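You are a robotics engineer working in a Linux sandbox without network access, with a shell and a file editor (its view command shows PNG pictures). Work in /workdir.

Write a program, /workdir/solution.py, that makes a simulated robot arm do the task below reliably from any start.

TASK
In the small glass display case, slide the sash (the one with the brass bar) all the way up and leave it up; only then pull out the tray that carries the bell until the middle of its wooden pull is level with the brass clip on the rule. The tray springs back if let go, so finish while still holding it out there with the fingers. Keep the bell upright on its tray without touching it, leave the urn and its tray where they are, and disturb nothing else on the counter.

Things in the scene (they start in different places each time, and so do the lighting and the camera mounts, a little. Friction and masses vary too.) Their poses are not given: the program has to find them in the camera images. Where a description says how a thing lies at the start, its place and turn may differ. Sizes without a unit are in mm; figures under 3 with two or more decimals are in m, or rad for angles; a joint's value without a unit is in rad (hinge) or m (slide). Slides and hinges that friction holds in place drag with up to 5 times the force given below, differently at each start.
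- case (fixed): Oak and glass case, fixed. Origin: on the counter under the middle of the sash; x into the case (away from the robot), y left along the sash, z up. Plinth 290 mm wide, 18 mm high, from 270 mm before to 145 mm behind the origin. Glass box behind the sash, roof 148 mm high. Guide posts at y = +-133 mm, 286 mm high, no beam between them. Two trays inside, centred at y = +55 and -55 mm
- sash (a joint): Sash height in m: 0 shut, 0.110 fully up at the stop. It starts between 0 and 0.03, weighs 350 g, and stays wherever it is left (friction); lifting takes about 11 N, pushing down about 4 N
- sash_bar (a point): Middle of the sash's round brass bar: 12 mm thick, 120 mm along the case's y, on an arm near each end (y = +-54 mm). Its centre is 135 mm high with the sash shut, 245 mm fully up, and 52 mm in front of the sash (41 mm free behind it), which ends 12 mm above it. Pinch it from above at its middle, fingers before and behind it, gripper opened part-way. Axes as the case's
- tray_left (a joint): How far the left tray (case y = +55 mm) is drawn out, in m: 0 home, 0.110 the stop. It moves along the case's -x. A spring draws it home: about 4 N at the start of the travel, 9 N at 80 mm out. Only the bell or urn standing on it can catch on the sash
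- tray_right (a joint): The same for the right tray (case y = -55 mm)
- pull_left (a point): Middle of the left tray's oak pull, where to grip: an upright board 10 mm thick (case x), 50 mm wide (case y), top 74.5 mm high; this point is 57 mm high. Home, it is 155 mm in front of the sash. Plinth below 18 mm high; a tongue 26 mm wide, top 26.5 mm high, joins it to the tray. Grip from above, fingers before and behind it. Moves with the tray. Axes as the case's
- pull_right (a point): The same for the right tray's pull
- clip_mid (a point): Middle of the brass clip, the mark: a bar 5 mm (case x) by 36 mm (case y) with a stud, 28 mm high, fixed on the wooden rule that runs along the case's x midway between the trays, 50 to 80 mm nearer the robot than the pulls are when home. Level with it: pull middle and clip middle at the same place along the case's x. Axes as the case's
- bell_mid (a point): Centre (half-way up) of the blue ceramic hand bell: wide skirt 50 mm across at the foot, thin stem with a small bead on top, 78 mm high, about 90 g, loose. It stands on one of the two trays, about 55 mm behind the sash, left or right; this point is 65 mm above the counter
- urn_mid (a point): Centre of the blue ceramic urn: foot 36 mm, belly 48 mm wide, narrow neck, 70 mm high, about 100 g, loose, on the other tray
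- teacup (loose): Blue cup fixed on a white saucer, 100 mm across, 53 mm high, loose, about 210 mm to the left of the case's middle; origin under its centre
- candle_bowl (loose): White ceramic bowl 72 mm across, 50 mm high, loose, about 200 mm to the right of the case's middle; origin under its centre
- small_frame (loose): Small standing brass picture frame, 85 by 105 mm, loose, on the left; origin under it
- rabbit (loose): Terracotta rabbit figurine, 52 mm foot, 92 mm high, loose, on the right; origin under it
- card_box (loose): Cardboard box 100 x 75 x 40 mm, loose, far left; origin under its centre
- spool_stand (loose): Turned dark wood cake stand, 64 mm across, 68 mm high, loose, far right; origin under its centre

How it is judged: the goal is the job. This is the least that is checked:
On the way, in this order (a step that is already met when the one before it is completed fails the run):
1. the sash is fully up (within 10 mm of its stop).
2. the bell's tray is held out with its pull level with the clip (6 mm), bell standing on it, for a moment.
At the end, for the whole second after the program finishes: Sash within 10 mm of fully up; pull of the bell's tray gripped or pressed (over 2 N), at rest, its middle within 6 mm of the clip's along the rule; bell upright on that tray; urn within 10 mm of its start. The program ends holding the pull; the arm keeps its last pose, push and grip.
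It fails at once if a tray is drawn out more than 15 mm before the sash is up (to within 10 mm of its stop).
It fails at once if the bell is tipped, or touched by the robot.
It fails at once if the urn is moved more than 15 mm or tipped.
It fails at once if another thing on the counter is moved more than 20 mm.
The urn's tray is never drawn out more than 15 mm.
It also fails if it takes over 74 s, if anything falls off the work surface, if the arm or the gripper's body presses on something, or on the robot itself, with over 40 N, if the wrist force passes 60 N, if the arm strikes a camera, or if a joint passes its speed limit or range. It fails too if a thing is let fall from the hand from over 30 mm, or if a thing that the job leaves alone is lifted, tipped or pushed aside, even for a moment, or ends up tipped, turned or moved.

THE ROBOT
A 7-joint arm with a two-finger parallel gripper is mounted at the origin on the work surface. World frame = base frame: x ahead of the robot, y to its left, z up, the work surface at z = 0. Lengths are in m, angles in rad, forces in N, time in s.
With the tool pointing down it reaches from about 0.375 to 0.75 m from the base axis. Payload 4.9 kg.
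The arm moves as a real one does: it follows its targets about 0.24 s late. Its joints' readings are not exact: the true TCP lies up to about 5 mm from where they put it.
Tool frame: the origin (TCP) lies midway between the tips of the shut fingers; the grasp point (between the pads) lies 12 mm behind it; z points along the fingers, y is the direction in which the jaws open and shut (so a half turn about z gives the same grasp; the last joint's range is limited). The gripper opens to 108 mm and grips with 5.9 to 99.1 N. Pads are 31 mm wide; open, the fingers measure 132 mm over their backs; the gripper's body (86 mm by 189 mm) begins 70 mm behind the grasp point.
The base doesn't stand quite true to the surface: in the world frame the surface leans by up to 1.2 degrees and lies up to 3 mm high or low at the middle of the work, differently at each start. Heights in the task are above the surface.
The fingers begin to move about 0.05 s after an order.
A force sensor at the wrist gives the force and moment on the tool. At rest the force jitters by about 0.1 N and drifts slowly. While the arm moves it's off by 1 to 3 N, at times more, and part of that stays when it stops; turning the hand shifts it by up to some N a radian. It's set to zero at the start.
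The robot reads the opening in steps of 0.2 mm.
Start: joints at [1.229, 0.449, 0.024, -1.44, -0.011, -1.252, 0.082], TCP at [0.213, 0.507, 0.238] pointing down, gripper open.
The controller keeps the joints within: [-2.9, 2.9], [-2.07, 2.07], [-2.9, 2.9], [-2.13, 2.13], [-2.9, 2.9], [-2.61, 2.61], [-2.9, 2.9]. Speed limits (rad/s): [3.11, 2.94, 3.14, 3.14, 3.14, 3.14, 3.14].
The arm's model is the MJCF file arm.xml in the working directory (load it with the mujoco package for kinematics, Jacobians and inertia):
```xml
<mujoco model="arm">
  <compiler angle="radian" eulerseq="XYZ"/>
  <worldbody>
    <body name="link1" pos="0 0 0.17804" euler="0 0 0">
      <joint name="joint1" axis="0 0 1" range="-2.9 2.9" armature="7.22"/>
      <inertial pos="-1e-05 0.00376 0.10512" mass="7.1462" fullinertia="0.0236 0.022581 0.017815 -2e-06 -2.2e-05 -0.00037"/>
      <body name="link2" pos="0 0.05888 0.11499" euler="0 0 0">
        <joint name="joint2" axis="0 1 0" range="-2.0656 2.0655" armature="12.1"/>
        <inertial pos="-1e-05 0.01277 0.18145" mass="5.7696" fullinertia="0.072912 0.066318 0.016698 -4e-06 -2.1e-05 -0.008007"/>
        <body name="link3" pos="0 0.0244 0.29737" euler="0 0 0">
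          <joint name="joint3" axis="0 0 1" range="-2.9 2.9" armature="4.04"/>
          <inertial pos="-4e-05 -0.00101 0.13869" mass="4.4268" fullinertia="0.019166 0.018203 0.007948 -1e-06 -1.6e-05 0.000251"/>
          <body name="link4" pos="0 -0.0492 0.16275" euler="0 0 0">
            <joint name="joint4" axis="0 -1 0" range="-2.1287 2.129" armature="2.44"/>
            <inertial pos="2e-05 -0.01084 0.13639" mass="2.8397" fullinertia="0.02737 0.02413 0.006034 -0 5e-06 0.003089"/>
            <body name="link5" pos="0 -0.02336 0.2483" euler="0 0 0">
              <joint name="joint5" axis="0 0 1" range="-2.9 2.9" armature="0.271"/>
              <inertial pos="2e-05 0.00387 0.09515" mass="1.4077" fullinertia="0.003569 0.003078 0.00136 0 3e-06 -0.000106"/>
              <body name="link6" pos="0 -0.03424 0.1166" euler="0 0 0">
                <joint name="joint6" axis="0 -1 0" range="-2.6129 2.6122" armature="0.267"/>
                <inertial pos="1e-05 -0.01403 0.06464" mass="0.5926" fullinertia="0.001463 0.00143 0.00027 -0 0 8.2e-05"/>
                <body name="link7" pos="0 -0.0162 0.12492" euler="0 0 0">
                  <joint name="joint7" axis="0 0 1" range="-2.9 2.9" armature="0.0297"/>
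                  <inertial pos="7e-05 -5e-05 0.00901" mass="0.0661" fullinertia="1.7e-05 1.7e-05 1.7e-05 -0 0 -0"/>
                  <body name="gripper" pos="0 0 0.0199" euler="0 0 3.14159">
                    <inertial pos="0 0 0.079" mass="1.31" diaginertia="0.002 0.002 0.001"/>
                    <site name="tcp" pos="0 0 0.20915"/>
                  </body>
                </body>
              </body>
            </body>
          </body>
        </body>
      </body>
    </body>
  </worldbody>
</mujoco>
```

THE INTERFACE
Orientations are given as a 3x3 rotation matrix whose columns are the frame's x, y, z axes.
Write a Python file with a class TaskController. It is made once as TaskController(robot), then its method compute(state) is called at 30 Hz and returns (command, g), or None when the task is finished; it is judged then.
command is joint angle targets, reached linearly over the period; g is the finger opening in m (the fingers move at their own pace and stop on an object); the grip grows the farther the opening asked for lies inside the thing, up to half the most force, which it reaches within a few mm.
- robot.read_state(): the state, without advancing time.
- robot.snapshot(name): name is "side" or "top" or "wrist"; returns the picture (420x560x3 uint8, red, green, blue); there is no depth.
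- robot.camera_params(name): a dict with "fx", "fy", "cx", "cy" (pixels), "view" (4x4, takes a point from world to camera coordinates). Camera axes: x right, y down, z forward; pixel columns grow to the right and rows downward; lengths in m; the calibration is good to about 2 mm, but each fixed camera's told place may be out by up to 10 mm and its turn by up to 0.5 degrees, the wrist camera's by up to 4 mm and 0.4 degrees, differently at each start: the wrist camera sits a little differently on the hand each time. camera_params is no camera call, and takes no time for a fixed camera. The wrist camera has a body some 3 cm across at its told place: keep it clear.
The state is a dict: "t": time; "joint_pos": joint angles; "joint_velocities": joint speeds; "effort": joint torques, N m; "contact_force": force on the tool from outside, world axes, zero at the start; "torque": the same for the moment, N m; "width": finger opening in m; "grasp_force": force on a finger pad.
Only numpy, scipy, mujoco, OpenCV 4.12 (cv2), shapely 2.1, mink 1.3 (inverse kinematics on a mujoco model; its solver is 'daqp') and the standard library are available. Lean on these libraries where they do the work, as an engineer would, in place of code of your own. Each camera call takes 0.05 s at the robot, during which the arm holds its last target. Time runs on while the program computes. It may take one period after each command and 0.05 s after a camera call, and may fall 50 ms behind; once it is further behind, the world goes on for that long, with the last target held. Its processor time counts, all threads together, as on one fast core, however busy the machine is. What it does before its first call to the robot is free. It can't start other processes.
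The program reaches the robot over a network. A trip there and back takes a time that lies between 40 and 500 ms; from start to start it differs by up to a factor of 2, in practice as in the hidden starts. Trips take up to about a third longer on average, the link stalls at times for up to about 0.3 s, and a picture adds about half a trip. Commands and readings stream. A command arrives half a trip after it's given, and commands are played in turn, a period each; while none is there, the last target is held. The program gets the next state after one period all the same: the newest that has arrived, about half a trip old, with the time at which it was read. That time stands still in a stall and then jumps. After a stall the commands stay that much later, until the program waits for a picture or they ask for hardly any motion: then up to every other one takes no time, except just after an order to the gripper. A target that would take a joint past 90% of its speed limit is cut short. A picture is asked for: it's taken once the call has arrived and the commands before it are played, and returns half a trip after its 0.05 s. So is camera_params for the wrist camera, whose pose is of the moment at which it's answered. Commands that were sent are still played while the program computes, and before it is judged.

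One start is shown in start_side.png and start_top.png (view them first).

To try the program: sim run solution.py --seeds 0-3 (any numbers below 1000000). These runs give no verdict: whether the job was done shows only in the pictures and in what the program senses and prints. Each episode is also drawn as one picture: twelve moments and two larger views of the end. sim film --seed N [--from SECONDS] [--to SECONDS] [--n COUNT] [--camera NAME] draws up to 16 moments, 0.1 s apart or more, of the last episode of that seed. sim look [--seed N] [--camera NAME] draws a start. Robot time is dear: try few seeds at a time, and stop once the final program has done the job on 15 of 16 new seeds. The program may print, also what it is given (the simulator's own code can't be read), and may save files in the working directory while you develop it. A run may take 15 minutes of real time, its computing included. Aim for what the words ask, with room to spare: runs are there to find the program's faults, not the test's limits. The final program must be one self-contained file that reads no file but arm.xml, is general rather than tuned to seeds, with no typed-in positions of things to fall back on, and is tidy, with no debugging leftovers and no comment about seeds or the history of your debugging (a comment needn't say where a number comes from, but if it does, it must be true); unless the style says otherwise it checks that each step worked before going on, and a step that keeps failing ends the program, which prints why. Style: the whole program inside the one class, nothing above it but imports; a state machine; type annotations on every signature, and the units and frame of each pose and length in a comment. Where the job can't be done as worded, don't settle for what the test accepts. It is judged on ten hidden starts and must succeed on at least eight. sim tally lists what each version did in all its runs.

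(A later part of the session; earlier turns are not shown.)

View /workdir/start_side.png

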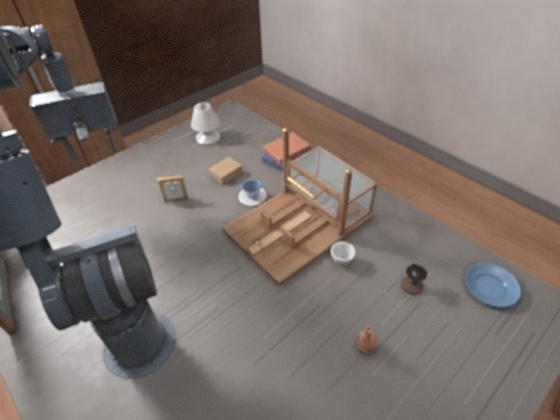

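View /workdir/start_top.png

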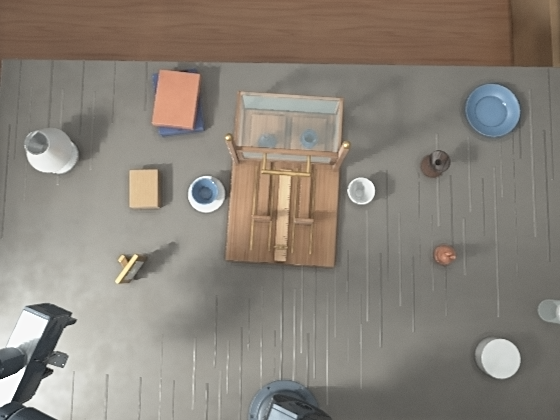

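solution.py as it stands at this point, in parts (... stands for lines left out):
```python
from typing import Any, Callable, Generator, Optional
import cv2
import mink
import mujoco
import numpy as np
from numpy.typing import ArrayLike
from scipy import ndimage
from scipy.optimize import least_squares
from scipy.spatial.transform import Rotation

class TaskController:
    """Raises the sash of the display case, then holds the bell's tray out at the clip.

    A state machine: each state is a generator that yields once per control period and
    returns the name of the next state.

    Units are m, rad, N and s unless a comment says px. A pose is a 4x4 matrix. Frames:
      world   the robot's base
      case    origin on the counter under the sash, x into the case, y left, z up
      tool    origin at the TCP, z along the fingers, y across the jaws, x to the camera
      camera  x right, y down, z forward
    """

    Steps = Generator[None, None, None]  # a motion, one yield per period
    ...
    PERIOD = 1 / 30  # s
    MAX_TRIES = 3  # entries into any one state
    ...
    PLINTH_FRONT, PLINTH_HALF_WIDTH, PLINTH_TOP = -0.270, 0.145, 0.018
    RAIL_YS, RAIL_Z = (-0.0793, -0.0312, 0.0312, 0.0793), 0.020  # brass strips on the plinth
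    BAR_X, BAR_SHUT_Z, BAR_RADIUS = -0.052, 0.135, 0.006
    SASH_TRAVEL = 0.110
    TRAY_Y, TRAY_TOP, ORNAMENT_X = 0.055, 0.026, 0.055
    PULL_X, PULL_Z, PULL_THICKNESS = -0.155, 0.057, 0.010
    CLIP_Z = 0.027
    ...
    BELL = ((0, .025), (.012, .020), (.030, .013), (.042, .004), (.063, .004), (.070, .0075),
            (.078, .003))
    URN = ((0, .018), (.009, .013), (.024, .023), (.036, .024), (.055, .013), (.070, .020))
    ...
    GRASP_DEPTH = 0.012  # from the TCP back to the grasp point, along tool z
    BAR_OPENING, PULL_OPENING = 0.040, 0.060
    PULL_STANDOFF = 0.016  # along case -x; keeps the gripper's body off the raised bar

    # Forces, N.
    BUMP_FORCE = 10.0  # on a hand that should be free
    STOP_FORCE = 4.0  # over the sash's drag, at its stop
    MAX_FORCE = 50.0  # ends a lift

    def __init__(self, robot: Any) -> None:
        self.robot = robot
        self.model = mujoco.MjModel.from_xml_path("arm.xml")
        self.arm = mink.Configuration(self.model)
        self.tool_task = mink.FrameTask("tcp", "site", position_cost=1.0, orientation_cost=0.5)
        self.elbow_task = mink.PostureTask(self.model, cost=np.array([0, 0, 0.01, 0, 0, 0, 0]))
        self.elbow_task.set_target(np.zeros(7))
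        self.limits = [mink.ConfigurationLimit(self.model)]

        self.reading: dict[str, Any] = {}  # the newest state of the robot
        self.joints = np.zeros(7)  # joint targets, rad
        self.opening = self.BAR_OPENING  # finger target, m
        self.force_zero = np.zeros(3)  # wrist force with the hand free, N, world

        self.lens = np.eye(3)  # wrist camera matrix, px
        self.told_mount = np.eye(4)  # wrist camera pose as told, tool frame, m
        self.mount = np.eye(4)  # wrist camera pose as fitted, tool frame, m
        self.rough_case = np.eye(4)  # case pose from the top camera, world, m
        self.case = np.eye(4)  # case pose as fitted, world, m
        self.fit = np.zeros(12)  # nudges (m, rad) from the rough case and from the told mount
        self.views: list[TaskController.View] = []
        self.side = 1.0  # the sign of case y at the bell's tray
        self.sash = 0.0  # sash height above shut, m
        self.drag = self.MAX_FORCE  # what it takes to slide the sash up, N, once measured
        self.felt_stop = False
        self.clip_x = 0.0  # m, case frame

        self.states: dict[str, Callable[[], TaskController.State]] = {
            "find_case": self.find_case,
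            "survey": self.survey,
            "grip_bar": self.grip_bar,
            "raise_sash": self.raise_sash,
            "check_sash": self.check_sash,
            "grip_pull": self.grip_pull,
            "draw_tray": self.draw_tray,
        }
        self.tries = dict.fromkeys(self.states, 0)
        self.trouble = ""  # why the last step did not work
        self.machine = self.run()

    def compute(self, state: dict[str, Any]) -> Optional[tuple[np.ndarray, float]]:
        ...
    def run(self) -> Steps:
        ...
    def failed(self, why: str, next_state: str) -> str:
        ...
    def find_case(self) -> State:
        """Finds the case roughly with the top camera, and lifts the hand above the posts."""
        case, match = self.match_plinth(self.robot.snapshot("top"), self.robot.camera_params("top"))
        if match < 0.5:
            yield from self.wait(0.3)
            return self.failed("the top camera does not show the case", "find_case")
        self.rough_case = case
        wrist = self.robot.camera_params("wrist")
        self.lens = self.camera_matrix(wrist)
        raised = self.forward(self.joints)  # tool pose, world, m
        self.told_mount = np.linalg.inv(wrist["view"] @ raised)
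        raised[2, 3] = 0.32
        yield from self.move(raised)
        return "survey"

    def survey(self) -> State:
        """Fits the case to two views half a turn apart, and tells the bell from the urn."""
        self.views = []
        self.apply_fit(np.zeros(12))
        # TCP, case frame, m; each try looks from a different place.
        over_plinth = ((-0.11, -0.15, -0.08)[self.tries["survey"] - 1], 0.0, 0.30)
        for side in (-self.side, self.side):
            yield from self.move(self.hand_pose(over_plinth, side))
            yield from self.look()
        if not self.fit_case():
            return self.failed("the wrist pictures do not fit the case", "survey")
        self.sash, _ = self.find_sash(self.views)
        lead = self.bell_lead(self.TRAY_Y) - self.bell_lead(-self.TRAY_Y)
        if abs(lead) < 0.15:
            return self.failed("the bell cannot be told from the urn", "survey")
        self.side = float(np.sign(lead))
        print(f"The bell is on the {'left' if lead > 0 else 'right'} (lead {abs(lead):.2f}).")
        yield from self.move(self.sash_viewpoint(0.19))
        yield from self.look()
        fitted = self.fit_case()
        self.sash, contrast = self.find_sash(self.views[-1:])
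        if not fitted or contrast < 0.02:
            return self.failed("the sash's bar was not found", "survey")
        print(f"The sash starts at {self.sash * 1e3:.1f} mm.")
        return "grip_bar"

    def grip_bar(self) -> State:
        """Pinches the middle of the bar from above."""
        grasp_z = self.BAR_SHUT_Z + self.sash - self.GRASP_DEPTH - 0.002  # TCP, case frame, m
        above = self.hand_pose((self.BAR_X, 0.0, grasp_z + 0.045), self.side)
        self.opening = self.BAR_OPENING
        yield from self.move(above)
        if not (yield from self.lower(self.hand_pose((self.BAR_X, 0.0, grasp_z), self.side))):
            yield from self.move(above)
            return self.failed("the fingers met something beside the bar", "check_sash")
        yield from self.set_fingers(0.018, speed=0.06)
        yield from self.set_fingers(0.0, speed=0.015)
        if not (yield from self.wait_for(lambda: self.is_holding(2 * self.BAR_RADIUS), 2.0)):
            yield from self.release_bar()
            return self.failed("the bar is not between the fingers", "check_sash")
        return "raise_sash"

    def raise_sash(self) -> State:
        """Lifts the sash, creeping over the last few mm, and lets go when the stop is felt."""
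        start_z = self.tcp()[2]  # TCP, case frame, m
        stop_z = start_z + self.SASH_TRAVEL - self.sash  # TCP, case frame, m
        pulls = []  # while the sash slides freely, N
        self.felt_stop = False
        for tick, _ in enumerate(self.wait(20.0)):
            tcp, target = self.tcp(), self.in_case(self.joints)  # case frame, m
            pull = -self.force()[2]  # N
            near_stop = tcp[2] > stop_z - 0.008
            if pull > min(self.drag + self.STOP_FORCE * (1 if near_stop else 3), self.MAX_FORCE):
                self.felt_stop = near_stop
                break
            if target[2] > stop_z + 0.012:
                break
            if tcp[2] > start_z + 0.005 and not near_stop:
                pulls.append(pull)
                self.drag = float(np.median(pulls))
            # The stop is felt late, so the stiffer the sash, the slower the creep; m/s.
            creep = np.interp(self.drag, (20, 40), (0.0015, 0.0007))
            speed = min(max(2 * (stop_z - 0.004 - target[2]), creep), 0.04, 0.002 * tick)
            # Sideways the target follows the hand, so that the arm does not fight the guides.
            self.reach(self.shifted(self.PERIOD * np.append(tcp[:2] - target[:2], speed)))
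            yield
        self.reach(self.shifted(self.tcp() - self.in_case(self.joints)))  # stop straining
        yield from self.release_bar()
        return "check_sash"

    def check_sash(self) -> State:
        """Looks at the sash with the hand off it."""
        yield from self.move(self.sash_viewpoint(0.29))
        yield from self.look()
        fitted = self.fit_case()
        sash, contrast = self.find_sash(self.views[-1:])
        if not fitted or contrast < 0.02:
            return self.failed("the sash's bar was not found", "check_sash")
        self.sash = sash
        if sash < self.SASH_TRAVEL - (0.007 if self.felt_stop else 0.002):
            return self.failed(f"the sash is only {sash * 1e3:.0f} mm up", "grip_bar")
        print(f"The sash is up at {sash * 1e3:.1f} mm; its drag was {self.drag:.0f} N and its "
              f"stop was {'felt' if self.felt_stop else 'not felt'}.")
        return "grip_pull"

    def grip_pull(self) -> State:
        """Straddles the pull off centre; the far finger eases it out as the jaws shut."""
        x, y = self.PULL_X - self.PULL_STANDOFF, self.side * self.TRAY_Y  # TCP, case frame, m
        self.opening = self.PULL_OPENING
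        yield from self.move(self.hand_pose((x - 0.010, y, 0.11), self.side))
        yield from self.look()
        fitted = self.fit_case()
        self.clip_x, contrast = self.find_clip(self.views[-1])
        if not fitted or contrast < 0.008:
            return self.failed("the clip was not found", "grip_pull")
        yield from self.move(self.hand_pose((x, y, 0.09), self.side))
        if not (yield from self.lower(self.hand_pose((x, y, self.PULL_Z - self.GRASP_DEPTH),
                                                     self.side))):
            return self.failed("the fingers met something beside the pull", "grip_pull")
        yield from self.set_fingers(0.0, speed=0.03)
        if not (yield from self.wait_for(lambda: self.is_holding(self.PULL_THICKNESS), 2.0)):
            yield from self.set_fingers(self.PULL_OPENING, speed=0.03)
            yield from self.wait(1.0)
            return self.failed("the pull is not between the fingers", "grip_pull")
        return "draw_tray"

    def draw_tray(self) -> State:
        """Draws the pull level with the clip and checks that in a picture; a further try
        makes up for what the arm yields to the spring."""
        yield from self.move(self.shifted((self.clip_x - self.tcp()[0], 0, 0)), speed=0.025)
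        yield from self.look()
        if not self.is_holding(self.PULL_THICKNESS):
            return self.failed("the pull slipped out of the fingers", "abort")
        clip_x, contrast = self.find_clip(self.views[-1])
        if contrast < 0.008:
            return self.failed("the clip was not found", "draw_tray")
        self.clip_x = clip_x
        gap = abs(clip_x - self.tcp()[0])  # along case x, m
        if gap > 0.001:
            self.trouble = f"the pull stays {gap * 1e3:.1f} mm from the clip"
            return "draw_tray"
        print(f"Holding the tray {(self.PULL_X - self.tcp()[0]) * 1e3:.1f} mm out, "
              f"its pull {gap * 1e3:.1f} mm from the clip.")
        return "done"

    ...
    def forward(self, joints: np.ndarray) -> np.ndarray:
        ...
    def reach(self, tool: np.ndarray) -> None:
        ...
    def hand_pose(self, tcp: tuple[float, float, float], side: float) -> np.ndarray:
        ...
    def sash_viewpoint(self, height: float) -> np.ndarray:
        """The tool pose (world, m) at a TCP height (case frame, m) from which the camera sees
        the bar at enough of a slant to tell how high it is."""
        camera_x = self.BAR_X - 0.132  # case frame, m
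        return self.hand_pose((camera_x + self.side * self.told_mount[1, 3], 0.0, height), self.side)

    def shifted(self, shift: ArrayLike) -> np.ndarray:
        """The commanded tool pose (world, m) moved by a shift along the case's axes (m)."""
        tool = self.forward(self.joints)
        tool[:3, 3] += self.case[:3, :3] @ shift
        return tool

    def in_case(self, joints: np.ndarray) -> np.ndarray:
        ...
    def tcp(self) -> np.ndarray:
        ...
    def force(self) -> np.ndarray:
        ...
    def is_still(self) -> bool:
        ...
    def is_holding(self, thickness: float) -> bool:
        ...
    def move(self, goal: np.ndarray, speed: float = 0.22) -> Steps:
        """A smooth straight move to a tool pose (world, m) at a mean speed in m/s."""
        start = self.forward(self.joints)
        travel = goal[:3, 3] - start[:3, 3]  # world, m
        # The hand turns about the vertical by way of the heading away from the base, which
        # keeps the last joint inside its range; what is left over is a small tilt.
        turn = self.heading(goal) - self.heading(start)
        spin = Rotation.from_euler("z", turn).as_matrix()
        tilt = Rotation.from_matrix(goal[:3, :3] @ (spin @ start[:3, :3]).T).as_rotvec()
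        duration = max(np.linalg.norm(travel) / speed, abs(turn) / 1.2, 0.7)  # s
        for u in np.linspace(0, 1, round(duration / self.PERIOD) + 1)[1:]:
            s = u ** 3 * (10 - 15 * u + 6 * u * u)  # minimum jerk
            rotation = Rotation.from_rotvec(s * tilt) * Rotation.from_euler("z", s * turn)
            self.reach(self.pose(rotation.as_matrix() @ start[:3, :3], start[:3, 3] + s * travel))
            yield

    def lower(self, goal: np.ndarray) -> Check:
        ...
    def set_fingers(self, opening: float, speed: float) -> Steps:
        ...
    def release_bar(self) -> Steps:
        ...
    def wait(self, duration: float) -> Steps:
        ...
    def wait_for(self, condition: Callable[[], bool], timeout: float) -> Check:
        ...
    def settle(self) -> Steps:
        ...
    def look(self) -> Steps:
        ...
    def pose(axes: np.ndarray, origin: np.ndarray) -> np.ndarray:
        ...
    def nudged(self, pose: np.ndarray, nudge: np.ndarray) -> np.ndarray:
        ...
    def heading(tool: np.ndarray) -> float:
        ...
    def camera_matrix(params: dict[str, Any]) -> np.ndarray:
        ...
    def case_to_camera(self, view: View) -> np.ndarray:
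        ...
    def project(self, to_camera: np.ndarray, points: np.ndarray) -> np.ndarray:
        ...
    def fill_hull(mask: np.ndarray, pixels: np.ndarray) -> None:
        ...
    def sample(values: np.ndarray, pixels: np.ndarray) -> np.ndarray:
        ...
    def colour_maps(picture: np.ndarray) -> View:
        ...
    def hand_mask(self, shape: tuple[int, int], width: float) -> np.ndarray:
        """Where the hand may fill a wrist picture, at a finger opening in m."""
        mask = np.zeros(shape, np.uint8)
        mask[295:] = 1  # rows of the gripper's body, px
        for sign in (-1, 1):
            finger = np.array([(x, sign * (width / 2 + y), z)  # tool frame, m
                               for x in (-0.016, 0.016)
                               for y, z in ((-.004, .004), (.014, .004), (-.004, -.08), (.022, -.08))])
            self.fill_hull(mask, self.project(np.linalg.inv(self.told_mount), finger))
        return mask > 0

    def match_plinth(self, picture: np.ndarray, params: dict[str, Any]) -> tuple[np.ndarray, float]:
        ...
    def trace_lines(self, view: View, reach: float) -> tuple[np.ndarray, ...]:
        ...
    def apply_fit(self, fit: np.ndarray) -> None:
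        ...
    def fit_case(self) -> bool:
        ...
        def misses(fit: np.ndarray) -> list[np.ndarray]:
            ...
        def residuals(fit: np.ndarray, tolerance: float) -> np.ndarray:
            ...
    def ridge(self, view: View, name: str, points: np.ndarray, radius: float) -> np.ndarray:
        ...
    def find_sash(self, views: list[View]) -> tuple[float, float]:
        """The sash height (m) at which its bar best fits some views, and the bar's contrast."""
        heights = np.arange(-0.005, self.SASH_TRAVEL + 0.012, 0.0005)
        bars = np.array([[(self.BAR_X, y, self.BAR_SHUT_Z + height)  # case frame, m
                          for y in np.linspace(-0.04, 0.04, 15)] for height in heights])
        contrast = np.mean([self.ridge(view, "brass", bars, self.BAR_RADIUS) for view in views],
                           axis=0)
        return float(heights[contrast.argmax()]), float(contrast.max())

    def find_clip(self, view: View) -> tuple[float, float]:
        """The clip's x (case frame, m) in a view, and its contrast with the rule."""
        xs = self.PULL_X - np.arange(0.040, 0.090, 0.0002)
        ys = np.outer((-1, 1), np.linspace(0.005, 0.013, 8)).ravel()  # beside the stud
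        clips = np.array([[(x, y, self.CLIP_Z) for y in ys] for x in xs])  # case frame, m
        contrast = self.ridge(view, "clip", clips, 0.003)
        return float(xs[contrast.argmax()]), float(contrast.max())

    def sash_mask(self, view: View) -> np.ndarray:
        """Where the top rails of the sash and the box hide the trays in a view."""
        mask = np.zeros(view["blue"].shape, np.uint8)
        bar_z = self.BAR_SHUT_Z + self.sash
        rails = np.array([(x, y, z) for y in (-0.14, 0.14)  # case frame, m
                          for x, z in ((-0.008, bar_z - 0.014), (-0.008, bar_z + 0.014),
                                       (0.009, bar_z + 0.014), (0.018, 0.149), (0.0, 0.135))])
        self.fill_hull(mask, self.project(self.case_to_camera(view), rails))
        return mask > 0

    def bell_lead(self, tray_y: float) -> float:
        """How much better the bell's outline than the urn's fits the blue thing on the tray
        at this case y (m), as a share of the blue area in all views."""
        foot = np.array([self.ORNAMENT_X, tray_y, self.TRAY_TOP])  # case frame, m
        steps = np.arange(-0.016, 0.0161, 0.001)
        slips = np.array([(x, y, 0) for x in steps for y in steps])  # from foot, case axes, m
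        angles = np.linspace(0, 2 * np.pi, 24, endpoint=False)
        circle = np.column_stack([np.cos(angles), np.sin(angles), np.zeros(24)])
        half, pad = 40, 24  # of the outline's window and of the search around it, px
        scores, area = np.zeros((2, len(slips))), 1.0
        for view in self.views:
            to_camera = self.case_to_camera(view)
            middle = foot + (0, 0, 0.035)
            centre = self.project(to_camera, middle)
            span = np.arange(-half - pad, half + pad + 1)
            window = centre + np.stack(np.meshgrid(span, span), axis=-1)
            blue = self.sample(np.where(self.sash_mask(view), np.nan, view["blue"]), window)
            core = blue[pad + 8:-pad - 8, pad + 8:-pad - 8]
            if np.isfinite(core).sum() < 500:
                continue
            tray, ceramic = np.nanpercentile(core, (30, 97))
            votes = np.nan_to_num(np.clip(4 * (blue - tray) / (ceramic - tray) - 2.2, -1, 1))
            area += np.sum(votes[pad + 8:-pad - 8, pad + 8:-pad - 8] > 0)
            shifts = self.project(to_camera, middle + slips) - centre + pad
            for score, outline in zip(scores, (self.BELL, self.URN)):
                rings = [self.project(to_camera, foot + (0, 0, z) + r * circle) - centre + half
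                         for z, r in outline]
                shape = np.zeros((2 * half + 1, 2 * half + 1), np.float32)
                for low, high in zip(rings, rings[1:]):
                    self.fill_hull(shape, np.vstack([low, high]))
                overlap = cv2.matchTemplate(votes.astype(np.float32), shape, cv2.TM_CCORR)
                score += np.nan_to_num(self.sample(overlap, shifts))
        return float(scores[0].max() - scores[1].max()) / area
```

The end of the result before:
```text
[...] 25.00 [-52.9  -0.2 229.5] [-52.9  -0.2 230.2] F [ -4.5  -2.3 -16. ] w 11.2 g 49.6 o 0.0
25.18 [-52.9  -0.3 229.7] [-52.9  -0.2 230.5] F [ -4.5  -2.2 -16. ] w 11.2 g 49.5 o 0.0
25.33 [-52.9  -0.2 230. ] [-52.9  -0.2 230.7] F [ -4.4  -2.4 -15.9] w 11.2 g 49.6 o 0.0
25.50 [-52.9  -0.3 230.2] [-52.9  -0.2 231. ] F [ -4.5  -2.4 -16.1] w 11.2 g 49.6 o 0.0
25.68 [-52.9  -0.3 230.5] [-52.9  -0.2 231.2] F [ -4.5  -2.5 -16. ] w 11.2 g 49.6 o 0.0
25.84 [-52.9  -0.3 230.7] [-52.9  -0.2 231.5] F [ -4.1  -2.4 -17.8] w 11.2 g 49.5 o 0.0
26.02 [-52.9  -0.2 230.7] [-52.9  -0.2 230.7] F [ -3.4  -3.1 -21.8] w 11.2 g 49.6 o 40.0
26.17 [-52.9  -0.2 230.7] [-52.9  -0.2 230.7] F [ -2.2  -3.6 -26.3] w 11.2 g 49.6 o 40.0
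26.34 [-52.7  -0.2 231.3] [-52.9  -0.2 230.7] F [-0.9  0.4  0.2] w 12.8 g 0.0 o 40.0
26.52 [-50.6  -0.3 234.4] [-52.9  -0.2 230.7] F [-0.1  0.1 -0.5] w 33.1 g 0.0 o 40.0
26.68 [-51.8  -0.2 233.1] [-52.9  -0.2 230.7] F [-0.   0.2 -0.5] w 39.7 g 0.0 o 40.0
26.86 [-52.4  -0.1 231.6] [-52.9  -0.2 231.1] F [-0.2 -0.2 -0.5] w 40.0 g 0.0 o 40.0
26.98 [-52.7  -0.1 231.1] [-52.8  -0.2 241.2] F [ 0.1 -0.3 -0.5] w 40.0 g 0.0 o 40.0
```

```bash
cd /workdir; python - <<'E'
s=open('solution.py').read()
def rep(a,b,n=1):
    global s
    assert s.count(a)==n,a
    s=s.replace(a,b)
rep("mink.ConfigurationLimit(self.model)]","mink.ConfigurationLimit(self.model, min_distance_from_limits=0.03)]")
rep("if target[2] > stop_z + 0.012:","if tcp[2] > stop_z + 0.008:  # no stop where it should be: the bar is slipping")
rep("contrast < 0.02:","contrast < self.BAR_CONTRAST:",2)
rep("contrast < 0.008:","contrast < self.CLIP_CONTRAST:",2)
rep("match < 0.5:","match < self.PLINTH_MATCH:")
rep("abs(lead) < 0.15","abs(lead) < self.BELL_LEAD")
rep("""  # ends a lift
""","""  # ends a lift

    # The least scores at which a thing counts as seen.
    PLINTH_MATCH, BAR_CONTRAST, CLIP_CONTRAST, BELL_LEAD = 0.5, 0.02, 0.008, 0.2
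""")
rep("""        yield from self.wait_for(
            lambda: self.is_still() and np.abs(self.reading["joint_pos"] - self.joints).max() < 0.002,
            2.0)
""","""        yield from self.wait_for(
            lambda: self.is_still() and np.allclose(self.reading["joint_pos"], self.joints,
                                                    atol=0.002), 2.0)
""")
rep("""        return self.hand_pose((camera_x + self.side * self.told_mount[1, 3], 0.0, height), self.side)""","""        tcp_x = camera_x + self.side * self.told_mount[1, 3]  # case frame, m
        return self.hand_pose((tcp_x, 0.0, height), self.side)""")
rep("""        for sign in (-1, 1):
            finger = np.array([(x, sign * (width / 2 + y), z)  # tool frame, m
                               for x in (-0.016, 0.016)
                               for y, z in ((-.004, .004), (.014, .004), (-.004, -.08), (.022, -.08))])
""","""        # A finger with some room around it, as (y beyond the pad, z): tool frame, m.
        section = ((-0.004, 0.004), (0.014, 0.004), (-0.004, -0.08), (0.022, -0.08))
        for sign in (-1, 1):
            finger = np.array([(x, sign * (width / 2 + y), z)  # tool frame, m
                               for x in (-0.016, 0.016) for y, z in section])
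""")
rep("""        if not (yield from self.lower(self.hand_pose((x, y, self.PULL_Z - self.GRASP_DEPTH),
                                                     self.side))):""","""        grasp_z = self.PULL_Z - self.GRASP_DEPTH  # TCP, case frame, m
        if not (yield from self.lower(self.hand_pose((x, y, grasp_z), self.side))):""")
rep("""        above = self.hand_pose((self.BAR_X, 0.0, grasp_z + 0.045), self.side)
""","""        above = self.hand_pose((self.BAR_X, 0.0, grasp_z + 0.045), self.side)  # world, m
""")
rep("        raised[2, 3] = 0.32\n","        raised[2, 3] = 0.32  # TCP height, world, m\n")
rep("        start = self.forward(self.joints)\n","        start = self.forward(self.joints)  # tool pose, world, m\n")
rep("        tool = self.forward(self.joints)\n","        tool = self.forward(self.joints)  # world, m\n")
rep("        bar_z = self.BAR_SHUT_Z + self.sash\n","        bar_z = self.BAR_SHUT_Z + self.sash  # case frame, m\n")
rep("            middle = foot + (0, 0, 0.035)\n","            middle = foot + (0, 0, 0.035)  # case frame, m\n")
rep("0.0161, 0.001)\n","0.0161, 0.001)  # m\n")
rep("self.SASH_TRAVEL + 0.012, 0.0005)\n","self.SASH_TRAVEL + 0.012, 0.0005)  # above shut, m\n")
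rep("np.arange(0.040, 0.090, 0.0002)\n","np.arange(0.040, 0.090, 0.0002)  # case frame, m\n")
rep("# beside the stud","# beside the stud, m")
rep("""    Units are m, rad, N and s unless a comment says px. A pose is a 4x4 matrix. Frames:
""","""    Units are m, rad, N and s unless a comment says px. A pose is a 4x4 matrix. Places in
    the states are in the case frame, which is found in the pictures. Frames:
""")
rep("""        for u in np.linspace""","""        for u in np.linspace""")
open('solution.py','w').write(s)
E
awk 'length>100' solution.py; cat solution.py; sim run solution.py --seeds 100-103
```

```text
from typing import Any, Callable, Generator, Optional

import cv2
import mink
import mujoco
import numpy as np
from numpy.typing import ArrayLike
from scipy import ndimage
from scipy.optimize import least_squares
from scipy.spatial.transform import Rotation


class TaskController:
    """Raises the sash of the display case, then holds the bell's tray out at the clip.

    A state machine: each state is a generator that yields once per control period and
    returns the name of the next state.

    Units are m, rad, N and s unless a comment says px. A pose is a 4x4 matrix. Places in
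    the states are in the case frame, which is found in the pictures. Frames:
      world   the robot's base
      case    origin on the counter under the sash, x into the case, y left, z up
      tool    origin at the TCP, z along the fingers, y across the jaws, x to the camera
      camera  x right, y down, z forward
    """

    Steps = Generator[None, None, None]  # a motion, one yield per period
    Check = Generator[None, None, bool]  # a motion that returns whether it worked
    State = Generator[None, None, str]  # a state, which returns the next state's name
    View = dict[str, np.ndarray]  # a wrist picture's colour maps and the tool pose (world)

    PERIOD = 1 / 30  # s
    MAX_TRIES = 3  # entries into any one state

    # The case: m, case frame.
    PLINTH_FRONT, PLINTH_HALF_WIDTH, PLINTH_TOP = -0.270, 0.145, 0.018
    RAIL_YS, RAIL_Z = (-0.0793, -0.0312, 0.0312, 0.0793), 0.020  # brass strips on the plinth
    BAR_X, BAR_SHUT_Z, BAR_RADIUS = -0.052, 0.135, 0.006
    SASH_TRAVEL = 0.110
    TRAY_Y, TRAY_TOP, ORNAMENT_X = 0.055, 0.026, 0.055
    PULL_X, PULL_Z, PULL_THICKNESS = -0.155, 0.057, 0.010
    CLIP_Z = 0.027
    # Outlines as (height above the tray, radius), m.
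    BELL = ((0, .025), (.012, .020), (.030, .013), (.042, .004), (.063, .004), (.070, .0075),
            (.078, .003))
    URN = ((0, .018), (.009, .013), (.024, .023), (.036, .024), (.055, .013), (.070, .020))

    # The hand: m.
    GRASP_DEPTH = 0.012  # from the TCP back to the grasp point, along tool z
    BAR_OPENING, PULL_OPENING = 0.040, 0.060
    PULL_STANDOFF = 0.016  # along case -x; keeps the gripper's body off the raised bar

    # Forces, N.
    BUMP_FORCE = 10.0  # on a hand that should be free
    STOP_FORCE = 4.0  # over the sash's drag, at its stop
    MAX_FORCE = 50.0  # ends a lift

    # The least scores at which a thing counts as seen.
    PLINTH_MATCH, BAR_CONTRAST, CLIP_CONTRAST, BELL_LEAD = 0.5, 0.02, 0.008, 0.2

    def __init__(self, robot: Any) -> None:
        self.robot = robot
        self.model = mujoco.MjModel.from_xml_path("arm.xml")
        self.arm = mink.Configuration(self.model)
        self.tool_task = mink.FrameTask("tcp", "site", position_cost=1.0, orientation_cost=0.5)
        self.elbow_task = mink.PostureTask(self.model, cost=np.array([0, 0, 0.01, 0, 0, 0, 0]))
        self.elbow_task.set_target(np.zeros(7))
        self.limits = [mink.ConfigurationLimit(self.model, min_distance_from_limits=0.03)]

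        self.reading: dict[str, Any] = {}  # the newest state of the robot
        self.joints = np.zeros(7)  # joint targets, rad
        self.opening = self.BAR_OPENING  # finger target, m
        self.force_zero = np.zeros(3)  # wrist force with the hand free, N, world

        self.lens = np.eye(3)  # wrist camera matrix, px
        self.told_mount = np.eye(4)  # wrist camera pose as told, tool frame, m
        self.mount = np.eye(4)  # wrist camera pose as fitted, tool frame, m
        self.rough_case = np.eye(4)  # case pose from the top camera, world, m
        self.case = np.eye(4)  # case pose as fitted, world, m
        self.fit = np.zeros(12)  # nudges (m, rad) from the rough case and from the told mount
        self.views: list[TaskController.View] = []
        self.side = 1.0  # the sign of case y at the bell's tray
        self.sash = 0.0  # sash height above shut, m
        self.drag = self.MAX_FORCE  # what it takes to slide the sash up, N, once measured
        self.felt_stop = False
        self.clip_x = 0.0  # m, case frame

        self.states: dict[str, Callable[[], TaskController.State]] = {
            "find_case": self.find_case,
            "survey": self.survey,
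            "grip_bar": self.grip_bar,
            "raise_sash": self.raise_sash,
            "check_sash": self.check_sash,
            "grip_pull": self.grip_pull,
            "draw_tray": self.draw_tray,
        }
        self.tries = dict.fromkeys(self.states, 0)
        self.trouble = ""  # why the last step did not work
        self.machine = self.run()

    def compute(self, state: dict[str, Any]) -> Optional[tuple[np.ndarray, float]]:
        """Advances the machine a period; gives joint targets (rad) and the opening (m)."""
        if not self.reading:
            self.joints = np.array(state["joint_pos"])
        self.reading = state
        try:
            next(self.machine)
        except StopIteration:
            return None
        return self.joints.copy(), self.opening

    # ------------------------------------------------------------------ state machine

    def run(self) -> Steps:
        """Steps through the states until the job is done or a step keeps failing."""
        name = "find_case"
        while name != "done":
            if name == "abort" or self.tries[name] == self.MAX_TRIES:
                print(f"Giving up: {self.trouble}.")
                return
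            self.tries[name] += 1
            name = yield from self.states[name]()

    def failed(self, why: str, next_state: str) -> str:
        """Reports a step that did not work, and passes on the state to go to."""
        self.trouble = why
        print(f"Step failed: {why}.")
        return next_state

    def find_case(self) -> State:
        """Finds the case roughly with the top camera, and lifts the hand above the posts."""
        case, match = self.match_plinth(self.robot.snapshot("top"), self.robot.camera_params("top"))
        if match < self.PLINTH_MATCH:
            yield from self.wait(0.3)
            return self.failed("the top camera does not show the case", "find_case")
        self.rough_case = case
        wrist = self.robot.camera_params("wrist")
        self.lens = self.camera_matrix(wrist)
        raised = self.forward(self.joints)  # tool pose, world, m
        self.told_mount = np.linalg.inv(wrist["view"] @ raised)
        raised[2, 3] = 0.32  # TCP height, world, m
        yield from self.move(raised)
        return "survey"

    def survey(self) -> State:
        """Fits the case to two views half a turn apart, and tells the bell from the urn."""
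        self.views = []
        self.apply_fit(np.zeros(12))
        # TCP, case frame, m; each try looks from a different place.
        over_plinth = ((-0.11, -0.15, -0.08)[self.tries["survey"] - 1], 0.0, 0.30)
        for side in (-self.side, self.side):
            yield from self.move(self.hand_pose(over_plinth, side))
            yield from self.look()
        if not self.fit_case():
            return self.failed("the wrist pictures do not fit the case", "survey")
        self.sash, _ = self.find_sash(self.views)
        lead = self.bell_lead(self.TRAY_Y) - self.bell_lead(-self.TRAY_Y)
        if abs(lead) < self.BELL_LEAD:
            return self.failed("the bell cannot be told from the urn", "survey")
        self.side = float(np.sign(lead))
        print(f"The bell is on the {'left' if lead > 0 else 'right'} (lead {abs(lead):.2f}).")
        yield from self.move(self.sash_viewpoint(0.19))
        yield from self.look()
        fitted = self.fit_case()
        self.sash, contrast = self.find_sash(self.views[-1:])
        if not fitted or contrast < self.BAR_CONTRAST:
            return self.failed("the sash's bar was not found", "survey")
        print(f"The sash starts at {self.sash * 1e3:.1f} mm.")
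        return "grip_bar"

    def grip_bar(self) -> State:
        """Pinches the middle of the bar from above."""
        grasp_z = self.BAR_SHUT_Z + self.sash - self.GRASP_DEPTH - 0.002  # TCP, case frame, m
        above = self.hand_pose((self.BAR_X, 0.0, grasp_z + 0.045), self.side)  # world, m
        self.opening = self.BAR_OPENING
        yield from self.move(above)
        if not (yield from self.lower(self.hand_pose((self.BAR_X, 0.0, grasp_z), self.side))):
            yield from self.move(above)
            return self.failed("the fingers met something beside the bar", "check_sash")
        yield from self.set_fingers(0.018, speed=0.06)
        yield from self.set_fingers(0.0, speed=0.015)
        if not (yield from self.wait_for(lambda: self.is_holding(2 * self.BAR_RADIUS), 2.0)):
            yield from self.release_bar()
            return self.failed("the bar is not between the fingers", "check_sash")
        return "raise_sash"

    def raise_sash(self) -> State:
        """Lifts the sash, creeping over the last few mm, and lets go when the stop is felt."""
        start_z = self.tcp()[2]  # TCP, case frame, m
        stop_z = start_z + self.SASH_TRAVEL - self.sash  # TCP, case frame, m
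        pulls = []  # while the sash slides freely, N
        self.felt_stop = False
        for tick, _ in enumerate(self.wait(20.0)):
            tcp, target = self.tcp(), self.in_case(self.joints)  # case frame, m
            pull = -self.force()[2]  # N
            near_stop = tcp[2] > stop_z - 0.008
            if pull > min(self.drag + self.STOP_FORCE * (1 if near_stop else 3), self.MAX_FORCE):
                self.felt_stop = near_stop
                break
            if tcp[2] > stop_z + 0.008:  # no stop where it should be: the bar is slipping
                break
            if tcp[2] > start_z + 0.005 and not near_stop:
                pulls.append(pull)
                self.drag = float(np.median(pulls))
            # The stop is felt late, so the stiffer the sash, the slower the creep; m/s.
            creep = np.interp(self.drag, (20, 40), (0.0015, 0.0007))
            speed = min(max(2 * (stop_z - 0.004 - target[2]), creep), 0.04, 0.002 * tick)
            # Sideways the target follows the hand, so that the arm does not fight the guides.
            self.reach(self.shifted(self.PERIOD * np.append(tcp[:2] - target[:2], speed)))
            yield
        self.reach(self.shifted(self.tcp() - self.in_case(self.joints)))  # stop straining
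        yield from self.release_bar()
        return "check_sash"

    def check_sash(self) -> State:
        """Looks at the sash with the hand off it."""
        yield from self.move(self.sash_viewpoint(0.29))
        yield from self.look()
        fitted = self.fit_case()
        sash, contrast = self.find_sash(self.views[-1:])
        if not fitted or contrast < self.BAR_CONTRAST:
            return self.failed("the sash's bar was not found", "check_sash")
        self.sash = sash
        if sash < self.SASH_TRAVEL - (0.007 if self.felt_stop else 0.002):
            return self.failed(f"the sash is only {sash * 1e3:.0f} mm up", "grip_bar")
        print(f"The sash is up at {sash * 1e3:.1f} mm; its drag was {self.drag:.0f} N and its "
              f"stop was {'felt' if self.felt_stop else 'not felt'}.")
        return "grip_pull"

    def grip_pull(self) -> State:
        """Straddles the pull off centre; the far finger eases it out as the jaws shut."""
        x, y = self.PULL_X - self.PULL_STANDOFF, self.side * self.TRAY_Y  # TCP, case frame, m
        self.opening = self.PULL_OPENING
        yield from self.move(self.hand_pose((x - 0.010, y, 0.11), self.side))
        yield from self.look()
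        fitted = self.fit_case()
        self.clip_x, contrast = self.find_clip(self.views[-1])
        if not fitted or contrast < self.CLIP_CONTRAST:
            return self.failed("the clip was not found", "grip_pull")
        yield from self.move(self.hand_pose((x, y, 0.09), self.side))
        grasp_z = self.PULL_Z - self.GRASP_DEPTH  # TCP, case frame, m
        if not (yield from self.lower(self.hand_pose((x, y, grasp_z), self.side))):
            return self.failed("the fingers met something beside the pull", "grip_pull")
        yield from self.set_fingers(0.0, speed=0.03)
        if not (yield from self.wait_for(lambda: self.is_holding(self.PULL_THICKNESS), 2.0)):
            yield from self.set_fingers(self.PULL_OPENING, speed=0.03)
            yield from self.wait(1.0)
            return self.failed("the pull is not between the fingers", "grip_pull")
        return "draw_tray"

    def draw_tray(self) -> State:
        """Draws the pull level with the clip and checks that in a picture; a further try
        makes up for what the arm yields to the spring."""
        yield from self.move(self.shifted((self.clip_x - self.tcp()[0], 0, 0)), speed=0.025)
        yield from self.look()
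        if not self.is_holding(self.PULL_THICKNESS):
            return self.failed("the pull slipped out of the fingers", "abort")
        clip_x, contrast = self.find_clip(self.views[-1])
        if contrast < self.CLIP_CONTRAST:
            return self.failed("the clip was not found", "draw_tray")
        self.clip_x = clip_x
        gap = abs(clip_x - self.tcp()[0])  # along case x, m
        if gap > 0.001:
            self.trouble = f"the pull stays {gap * 1e3:.1f} mm from the clip"
            return "draw_tray"
        print(f"Holding the tray {(self.PULL_X - self.tcp()[0]) * 1e3:.1f} mm out, "
              f"its pull {gap * 1e3:.1f} mm from the clip.")
        return "done"

    # ------------------------------------------------------------------ motion

    def forward(self, joints: np.ndarray) -> np.ndarray:
        """The tool pose (world, m) at these joint angles (rad)."""
        self.arm.update(joints)
        return self.arm.get_transform_frame_to_world("tcp", "site").as_matrix()

    def reach(self, tool: np.ndarray) -> None:
        """Sets the joint targets for a tool pose (world, m) close to the present one."""
        self.arm.update(self.joints)
        self.tool_task.set_target(mink.SE3.from_matrix(tool))
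        for _ in range(2):
            step = mink.solve_ik(self.arm, [self.tool_task, self.elbow_task], 1.0, "daqp",
                                 damping=1e-6, limits=self.limits)
            self.arm.integrate_inplace(step, 1.0)
        self.joints = self.arm.q

    def hand_pose(self, tcp: tuple[float, float, float], side: float) -> np.ndarray:
        """The tool pose (world, m) for a TCP (case frame, m): pointing down, the jaws along
        case x, and the camera toward the rule when the hand is over that side's tray."""
        axes = np.array([[0, -side, 0], [-side, 0, 0], [0, 0, -1]])
        return self.case @ self.pose(axes, np.array(tcp))

    def sash_viewpoint(self, height: float) -> np.ndarray:
        """The tool pose (world, m) at a TCP height (case frame, m) from which the camera sees
        the bar at enough of a slant to tell how high it is."""
        camera_x = self.BAR_X - 0.132  # case frame, m
< truncated lines 297-411 >
...as_matrix(), nudge[:3])

    @staticmethod
    def heading(tool: np.ndarray) -> float:
        """The bearing (world, rad) of the x axis of a tool pose (world, m)."""
        return float(np.arctan2(tool[1, 0], tool[0, 0]))

    @staticmethod
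    def camera_matrix(params: dict[str, Any]) -> np.ndarray:
        """The 3x3 camera matrix, px."""
        return np.array([[params["fx"], 0, params["cx"]], [0, params["fy"], params["cy"]],
                         [0, 0, 1]])

    def case_to_camera(self, view: View) -> np.ndarray:
        """The case pose in a view's camera frame, m."""
        return np.linalg.solve(view["tool"] @ self.mount, self.case)

    def project(self, to_camera: np.ndarray, points: np.ndarray) -> np.ndarray:
        """Wrist pixels (column, row) of points (m) in the frame that to_camera starts from."""
        rays = (points @ to_camera[:3, :3].T + to_camera[:3, 3]) @ self.lens.T
        return rays[..., :2] / rays[..., 2:]

    @staticmethod
    def fill_hull(mask: np.ndarray, pixels: np.ndarray) -> None:
        """Sets a mask to 1 inside the convex hull of some pixels (column, row)."""
        cv2.fillConvexPoly(mask, cv2.convexHull(np.round(pixels * 16).astype(np.int32)), 1, shift=4)

    @staticmethod
    def sample(values: np.ndarray, pixels: np.ndarray) -> np.ndarray:
        """A colour map at some pixels (column, row); NaN where it shows nothing."""
        return ndimage.map_coordinates(values, [pixels[..., 1], pixels[..., 0]], order=1,
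                                       cval=np.nan)

    # ------------------------------------------------------------------ vision

    @staticmethod
    def colour_maps(picture: np.ndarray) -> View:
        """Maps in which oak stands out from the counter, brass from oak, the clip from the
        rule, and blue ceramic from oak."""
        red, green, blue = cv2.split(cv2.GaussianBlur(picture.astype(np.float32), (0, 0), 0.8))
        return {"oak": (red - blue) / 255,
                "brass": (2 * green - red - blue) / 255,
                "clip": (green - blue) / (red + green + blue + 1),
                "blue": (blue - red) / (blue + red + 1)}

    def hand_mask(self, shape: tuple[int, int], width: float) -> np.ndarray:
        """Where the hand may fill a wrist picture, at a finger opening in m."""
        mask = np.zeros(shape, np.uint8)
        mask[295:] = 1  # rows of the gripper's body, px
        # A finger with some room around it, as (y beyond the pad, z): tool frame, m.
        section = ((-0.004, 0.004), (0.014, 0.004), (-0.004, -0.08), (0.022, -0.08))
        for sign in (-1, 1):
            finger = np.array([(x, sign * (width / 2 + y), z)  # tool frame, m
                               for x in (-0.016, 0.016) for y, z in section])
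            self.fill_hull(mask, self.project(np.linalg.inv(self.told_mount), finger))
        return mask > 0

    def match_plinth(self, picture: np.ndarray, params: dict[str, Any]) -> tuple[np.ndarray, float]:
        """The case pose (world, m) at which the plinth's apron best fits a top picture, as an
        oak rectangle with bare counter on three sides, and the match (1 is perfect)."""
        oak = np.clip((-self.colour_maps(picture)["blue"] - 0.08) / 0.08, 0, 1)
        cell = 0.003  # m
        corner = np.array([-0.30, -0.175, self.PLINTH_TOP])  # of the template, case frame, m
        x, y = np.meshgrid(np.arange(corner[0], 0, cell), np.arange(corner[1], -corner[1], cell))
        apron = (x > self.PLINTH_FRONT) & (np.abs(y) < self.PLINTH_HALF_WIDTH)
        template = np.where(apron, 1 / apron.sum(), -1 / (~apron).sum()).astype(np.float32)
        # From a cell of the searched area to a point (m) in the world turned by the yaw.
        grid = np.array([[cell, 0, -0.1], [0, cell, -0.75], [0, 0, self.PLINTH_TOP], [0, 0, 1]])
        to_pixels = self.camera_matrix(params) @ params["view"][:3]
        best, best_match = np.eye(4), -np.inf
        for yaw in np.radians(np.arange(-36, 37, 1.5)):
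            turned = self.pose(Rotation.from_euler("z", yaw).as_matrix(), np.zeros(3))
            plan = cv2.warpPerspective(oak, to_pixels @ turned @ grid, (330, 500),
                                       flags=cv2.INTER_LINEAR | cv2.WARP_INVERSE_MAP)
            _, match, _, at = cv2.minMaxLoc(cv2.matchTemplate(plan, template, cv2.TM_CCORR))
            if match > best_match:
                best = turned @ self.pose(np.eye(3), (grid @ (*at, 1))[:3] - corner)
                best_match = match
        return best, best_match

    def trace_lines(self, view: View, reach: float) -> tuple[np.ndarray, ...]:
        """Searches reach px to either side of the plinth's edges and rails. Gives points on
        them (case frame, m), the pixels where they were seen, and the lines' normals."""
        front, half, top = self.PLINTH_FRONT, self.PLINTH_HALF_WIDTH, self.PLINTH_TOP
        # Start, end (case frame, m), outward direction, and whether it is a rail.
        lines = [((front, -0.135, top), (front, 0.135, top), (-1, 0, 0), False)]
        lines += [((-0.26, y, top), (-0.04, y, top), (0, y, 0), False) for y in (-half, half)]
        if reach < 10:  # a wider search would confuse the rails with each other
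            lines += [((-0.235, y, self.RAIL_Z), (-0.07, y, self.RAIL_Z), (0, 1, 0), True)
                      for y in self.RAIL_YS]
        to_camera = self.case_to_camera(view)
        offsets = np.arange(-reach - 4, reach + 4.1, 0.25)  # px
        found = []
        for start, end, outward, is_rail in lines:
            points = np.linspace(start, end, 16 if is_rail else 40)
            pixels = self.project(to_camera, points)
            along = pixels[-1] - pixels[0]
            normal = np.array([-along[1], along[0]]) / np.linalg.norm(along)
            outside = self.project(to_camera, points[0] + 0.01 * np.array(outward))
            normal *= np.sign(normal @ (outside - pixels[0]))
            profiles = self.sample(view["brass" if is_rail else "oak"],
                                   pixels[:, None] + offsets[:, None] * normal)
            sigma, order = (8, 2) if is_rail else (4, 1)  # a ridge or a step
            response = -sigma ** order * ndimage.gaussian_filter1d(profiles, sigma, order=order,
                                                                   mode="nearest")
            response = np.nan_to_num(response) * (np.abs(offsets) <= reach)
            seen = ((response.max(axis=1) > 0.015)
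                    & np.isfinite(profiles[:, np.abs(offsets) < 7]).all(axis=1))
            hits = pixels + offsets[response.argmax(axis=1), None] * normal
            found.append((points[seen], hits[seen], np.tile(normal, (seen.sum(), 1))))
        return tuple(np.vstack(part) for part in zip(*found))

    def apply_fit(self, fit: np.ndarray) -> None:
        """Sets the case pose and the camera's mount from their nudges (m, rad)."""
        self.fit = fit
        self.case = self.nudged(self.rough_case, fit[:6])
        self.mount = self.nudged(self.told_mount, fit[6:])

    def fit_case(self) -> bool:
        """Fits the case pose and the camera's mount to all views; False if the newest view
        does not agree with the fit."""
        # Expected errors: the case's shift (m) and turn (rad), then the same for the mount.
        spread = np.repeat([0.015, 0.02, 0.0025, 0.004], 3)

        def misses(fit: np.ndarray) -> list[np.ndarray]:
            """For each view, how far (px) its traced points lie from the projected lines."""
            self.apply_fit(fit)
            return [((self.project(self.case_to_camera(view), points) - hits) * normals).sum(axis=1)
                    for view, (points, hits, normals) in zip(self.views, traces)]

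        def residuals(fit: np.ndarray, tolerance: float) -> np.ndarray:
            """The misses, levelled off beyond a tolerance (px), and the size of the nudges."""
            miss = np.concatenate(misses(fit))
            return np.concatenate([miss / np.sqrt(1 + (miss / tolerance) ** 2), 2 * fit / spread])

        for reach in (8, 5) if self.fit.any() else (32, 8, 5):  # px
            traces = [self.trace_lines(view, reach) for view in self.views]
            newest = misses(least_squares(residuals, self.fit, x_scale=spread, args=(reach / 3,),
                                          ftol=1e-4).x)[-1]
        return np.sum(np.abs(newest) < 2) > max(30, 0.6 * len(newest))

    def ridge(self, view: View, name: str, points: np.ndarray, radius: float) -> np.ndarray:
        """How far a rod of this radius (m) that lies along case y stands out in a colour map.
        Each row of points (case frame, m) is a candidate for its axis."""
        to_camera = self.case_to_camera(view)
        across = np.cross(points - np.linalg.inv(to_camera)[:3, 3], (0, 1, 0))
        across *= radius / np.linalg.norm(across, axis=-1, keepdims=True)
        inside, outside = (
            np.mean([self.sample(view[name], self.project(to_camera, points + k * across))
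                     for k in steps], axis=0)
            for steps in ((-0.8, -0.4, 0, 0.4, 0.8), (-1.7, -1.3, 1.3, 1.7)))
        return np.nan_to_num(inside - outside).mean(axis=1)

    def find_sash(self, views: list[View]) -> tuple[float, float]:
        """The sash height (m) at which its bar best fits some views, and the bar's contrast."""
        heights = np.arange(-0.005, self.SASH_TRAVEL + 0.012, 0.0005)  # above shut, m
        bars = np.array([[(self.BAR_X, y, self.BAR_SHUT_Z + height)  # case frame, m
                          for y in np.linspace(-0.04, 0.04, 15)] for height in heights])
        contrast = np.mean([self.ridge(view, "brass", bars, self.BAR_RADIUS) for view in views],
                           axis=0)
        return float(heights[contrast.argmax()]), float(contrast.max())

    def find_clip(self, view: View) -> tuple[float, float]:
        """The clip's x (case frame, m) in a view, and its contrast with the rule."""
        xs = self.PULL_X - np.arange(0.040, 0.090, 0.0002)  # case frame, m
        ys = np.outer((-1, 1), np.linspace(0.005, 0.013, 8)).ravel()  # beside the stud, m
        clips = np.array([[(x, y, self.CLIP_Z) for y in ys] for x in xs])  # case frame, m
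        contrast = self.ridge(view, "clip", clips, 0.003)
        return float(xs[contrast.argmax()]), float(contrast.max())

    def sash_mask(self, view: View) -> np.ndarray:
        """Where the top rails of the sash and the box hide the trays in a view."""
        mask = np.zeros(view["blue"].shape, np.uint8)
        bar_z = self.BAR_SHUT_Z + self.sash  # case frame, m
        rails = np.array([(x, y, z) for y in (-0.14, 0.14)  # case frame, m
                          for x, z in ((-0.008, bar_z - 0.014), (-0.008, bar_z + 0.014),
                                       (0.009, bar_z + 0.014), (0.018, 0.149), (0.0, 0.135))])
        self.fill_hull(mask, self.project(self.case_to_camera(view), rails))
        return mask > 0

    def bell_lead(self, tray_y: float) -> float:
        """How much better the bell's outline than the urn's fits the blue thing on the tray
        at this case y (m), as a share of the blue area in all views."""
        foot = np.array([self.ORNAMENT_X, tray_y, self.TRAY_TOP])  # case frame, m
        steps = np.arange(-0.016, 0.0161, 0.001)  # m
        slips = np.array([(x, y, 0) for x in steps for y in steps])  # from foot, case axes, m
        angles = np.linspace(0, 2 * np.pi, 24, endpoint=False)
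        circle = np.column_stack([np.cos(angles), np.sin(angles), np.zeros(24)])
        half, pad = 40, 24  # of the outline's window and of the search around it, px
        scores, area = np.zeros((2, len(slips))), 1.0
        for view in self.views:
            to_camera = self.case_to_camera(view)
            middle = foot + (0, 0, 0.035)  # case frame, m
            centre = self.project(to_camera, middle)
            span = np.arange(-half - pad, half + pad + 1)
            window = centre + np.stack(np.meshgrid(span, span), axis=-1)
            blue = self.sample(np.where(self.sash_mask(view), np.nan, view["blue"]), window)
            core = blue[pad + 8:-pad - 8, pad + 8:-pad - 8]
            if np.isfinite(core).sum() < 500:
                continue
            tray, ceramic = np.nanpercentile(core, (30, 97))
            votes = np.nan_to_num(np.clip(4 * (blue - tray) / (ceramic - tray) - 2.2, -1, 1))
            area += np.sum(votes[pad + 8:-pad - 8, pad + 8:-pad - 8] > 0)
            shifts = self.project(to_camera, middle + slips) - centre + pad
            for score, outline in zip(scores, (self.BELL, self.URN)):
                rings = [self.project(to_camera, foot + (0, 0, z) + r * circle) - centre + half
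                         for z, r in outline]
                shape = np.zeros((2 * half + 1, 2 * half + 1), np.float32)
                for low, high in zip(rings, rings[1:]):
                    self.fill_hull(shape, np.vstack([low, high]))
                overlap = cv2.matchTemplate(votes.astype(np.float32), shape, cv2.TM_CCORR)
                score += np.nan_to_num(self.sample(overlap, shifts))
        return float(scores[0].max() - scores[1].max()) / area
seed 100: ran (45.03 s, 0.12 s of it while the program computed)
  peaks (forces smoothed over 0.04 s; joint_speed as a share of its limit): {'wrist_N': 25.3, 'joint_speed': 0.69}
  printed:
    The bell is on the right (lead 0.92).
    The sash starts at 18.0 mm.
    The sash is up at 113.5 mm; its drag was 16 N and its stop was felt.
    Holding the tray 51.1 mm out, its pull 0.7 mm from the clip.
seed 101: ran (42.33 s, 0.12 s of it while the program computed)
  peaks (forces smoothed over 0.04 s; joint_speed as a share of its limit): {'wrist_N': 26.52, 'joint_speed': 0.69}
  printed:
    The bell is on the right (lead 0.77).
    The sash starts at 10.0 mm.
    The sash is up at 110.0 mm; its drag was 16 N and its stop was felt.
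    Holding the tray 71.4 mm out, its pull 0.2 mm from the clip.
seed 102: ran (40.3 s, 0.12 s of it while the program computed)
  peaks (forces smoothed over 0.04 s; joint_speed as a share of its limit): {'wrist_N': 25.45, 'joint_speed': 0.69}
  printed:
    The bell is on the left (lead 0.53).
    The sash starts at 6.0 mm.
    The sash is up at 113.0 mm; its drag was 16 N and its stop was felt.
    Holding the tray 58.5 mm out, its pull 0.9 mm from the clip.
seed 103: ran (42.18 s, 0.12 s of it while the program computed)
  peaks (forces smoothed over 0.04 s; joint_speed as a share of its limit): {'wrist_N': 23.37, 'joint_speed': 0.69}
  printed:
    The bell is on the left (lead 0.55).
    The sash starts at 3.0 mm.
    The sash is up at 113.0 mm; its drag was 13 N and its stop was felt.
    Holding the tray 53.9 mm out, its pull 0.7 mm from the clip.
seed 100 drawn, picture: /workdir/pics/film_18_100.png
seed 101 drawn, picture: /workdir/pics/film_18_101.png
seed 102 drawn, picture: /workdir/pics/film_18_102.png
seed 103 drawn, picture: /workdir/pics/film_18_103.png
4 run
```

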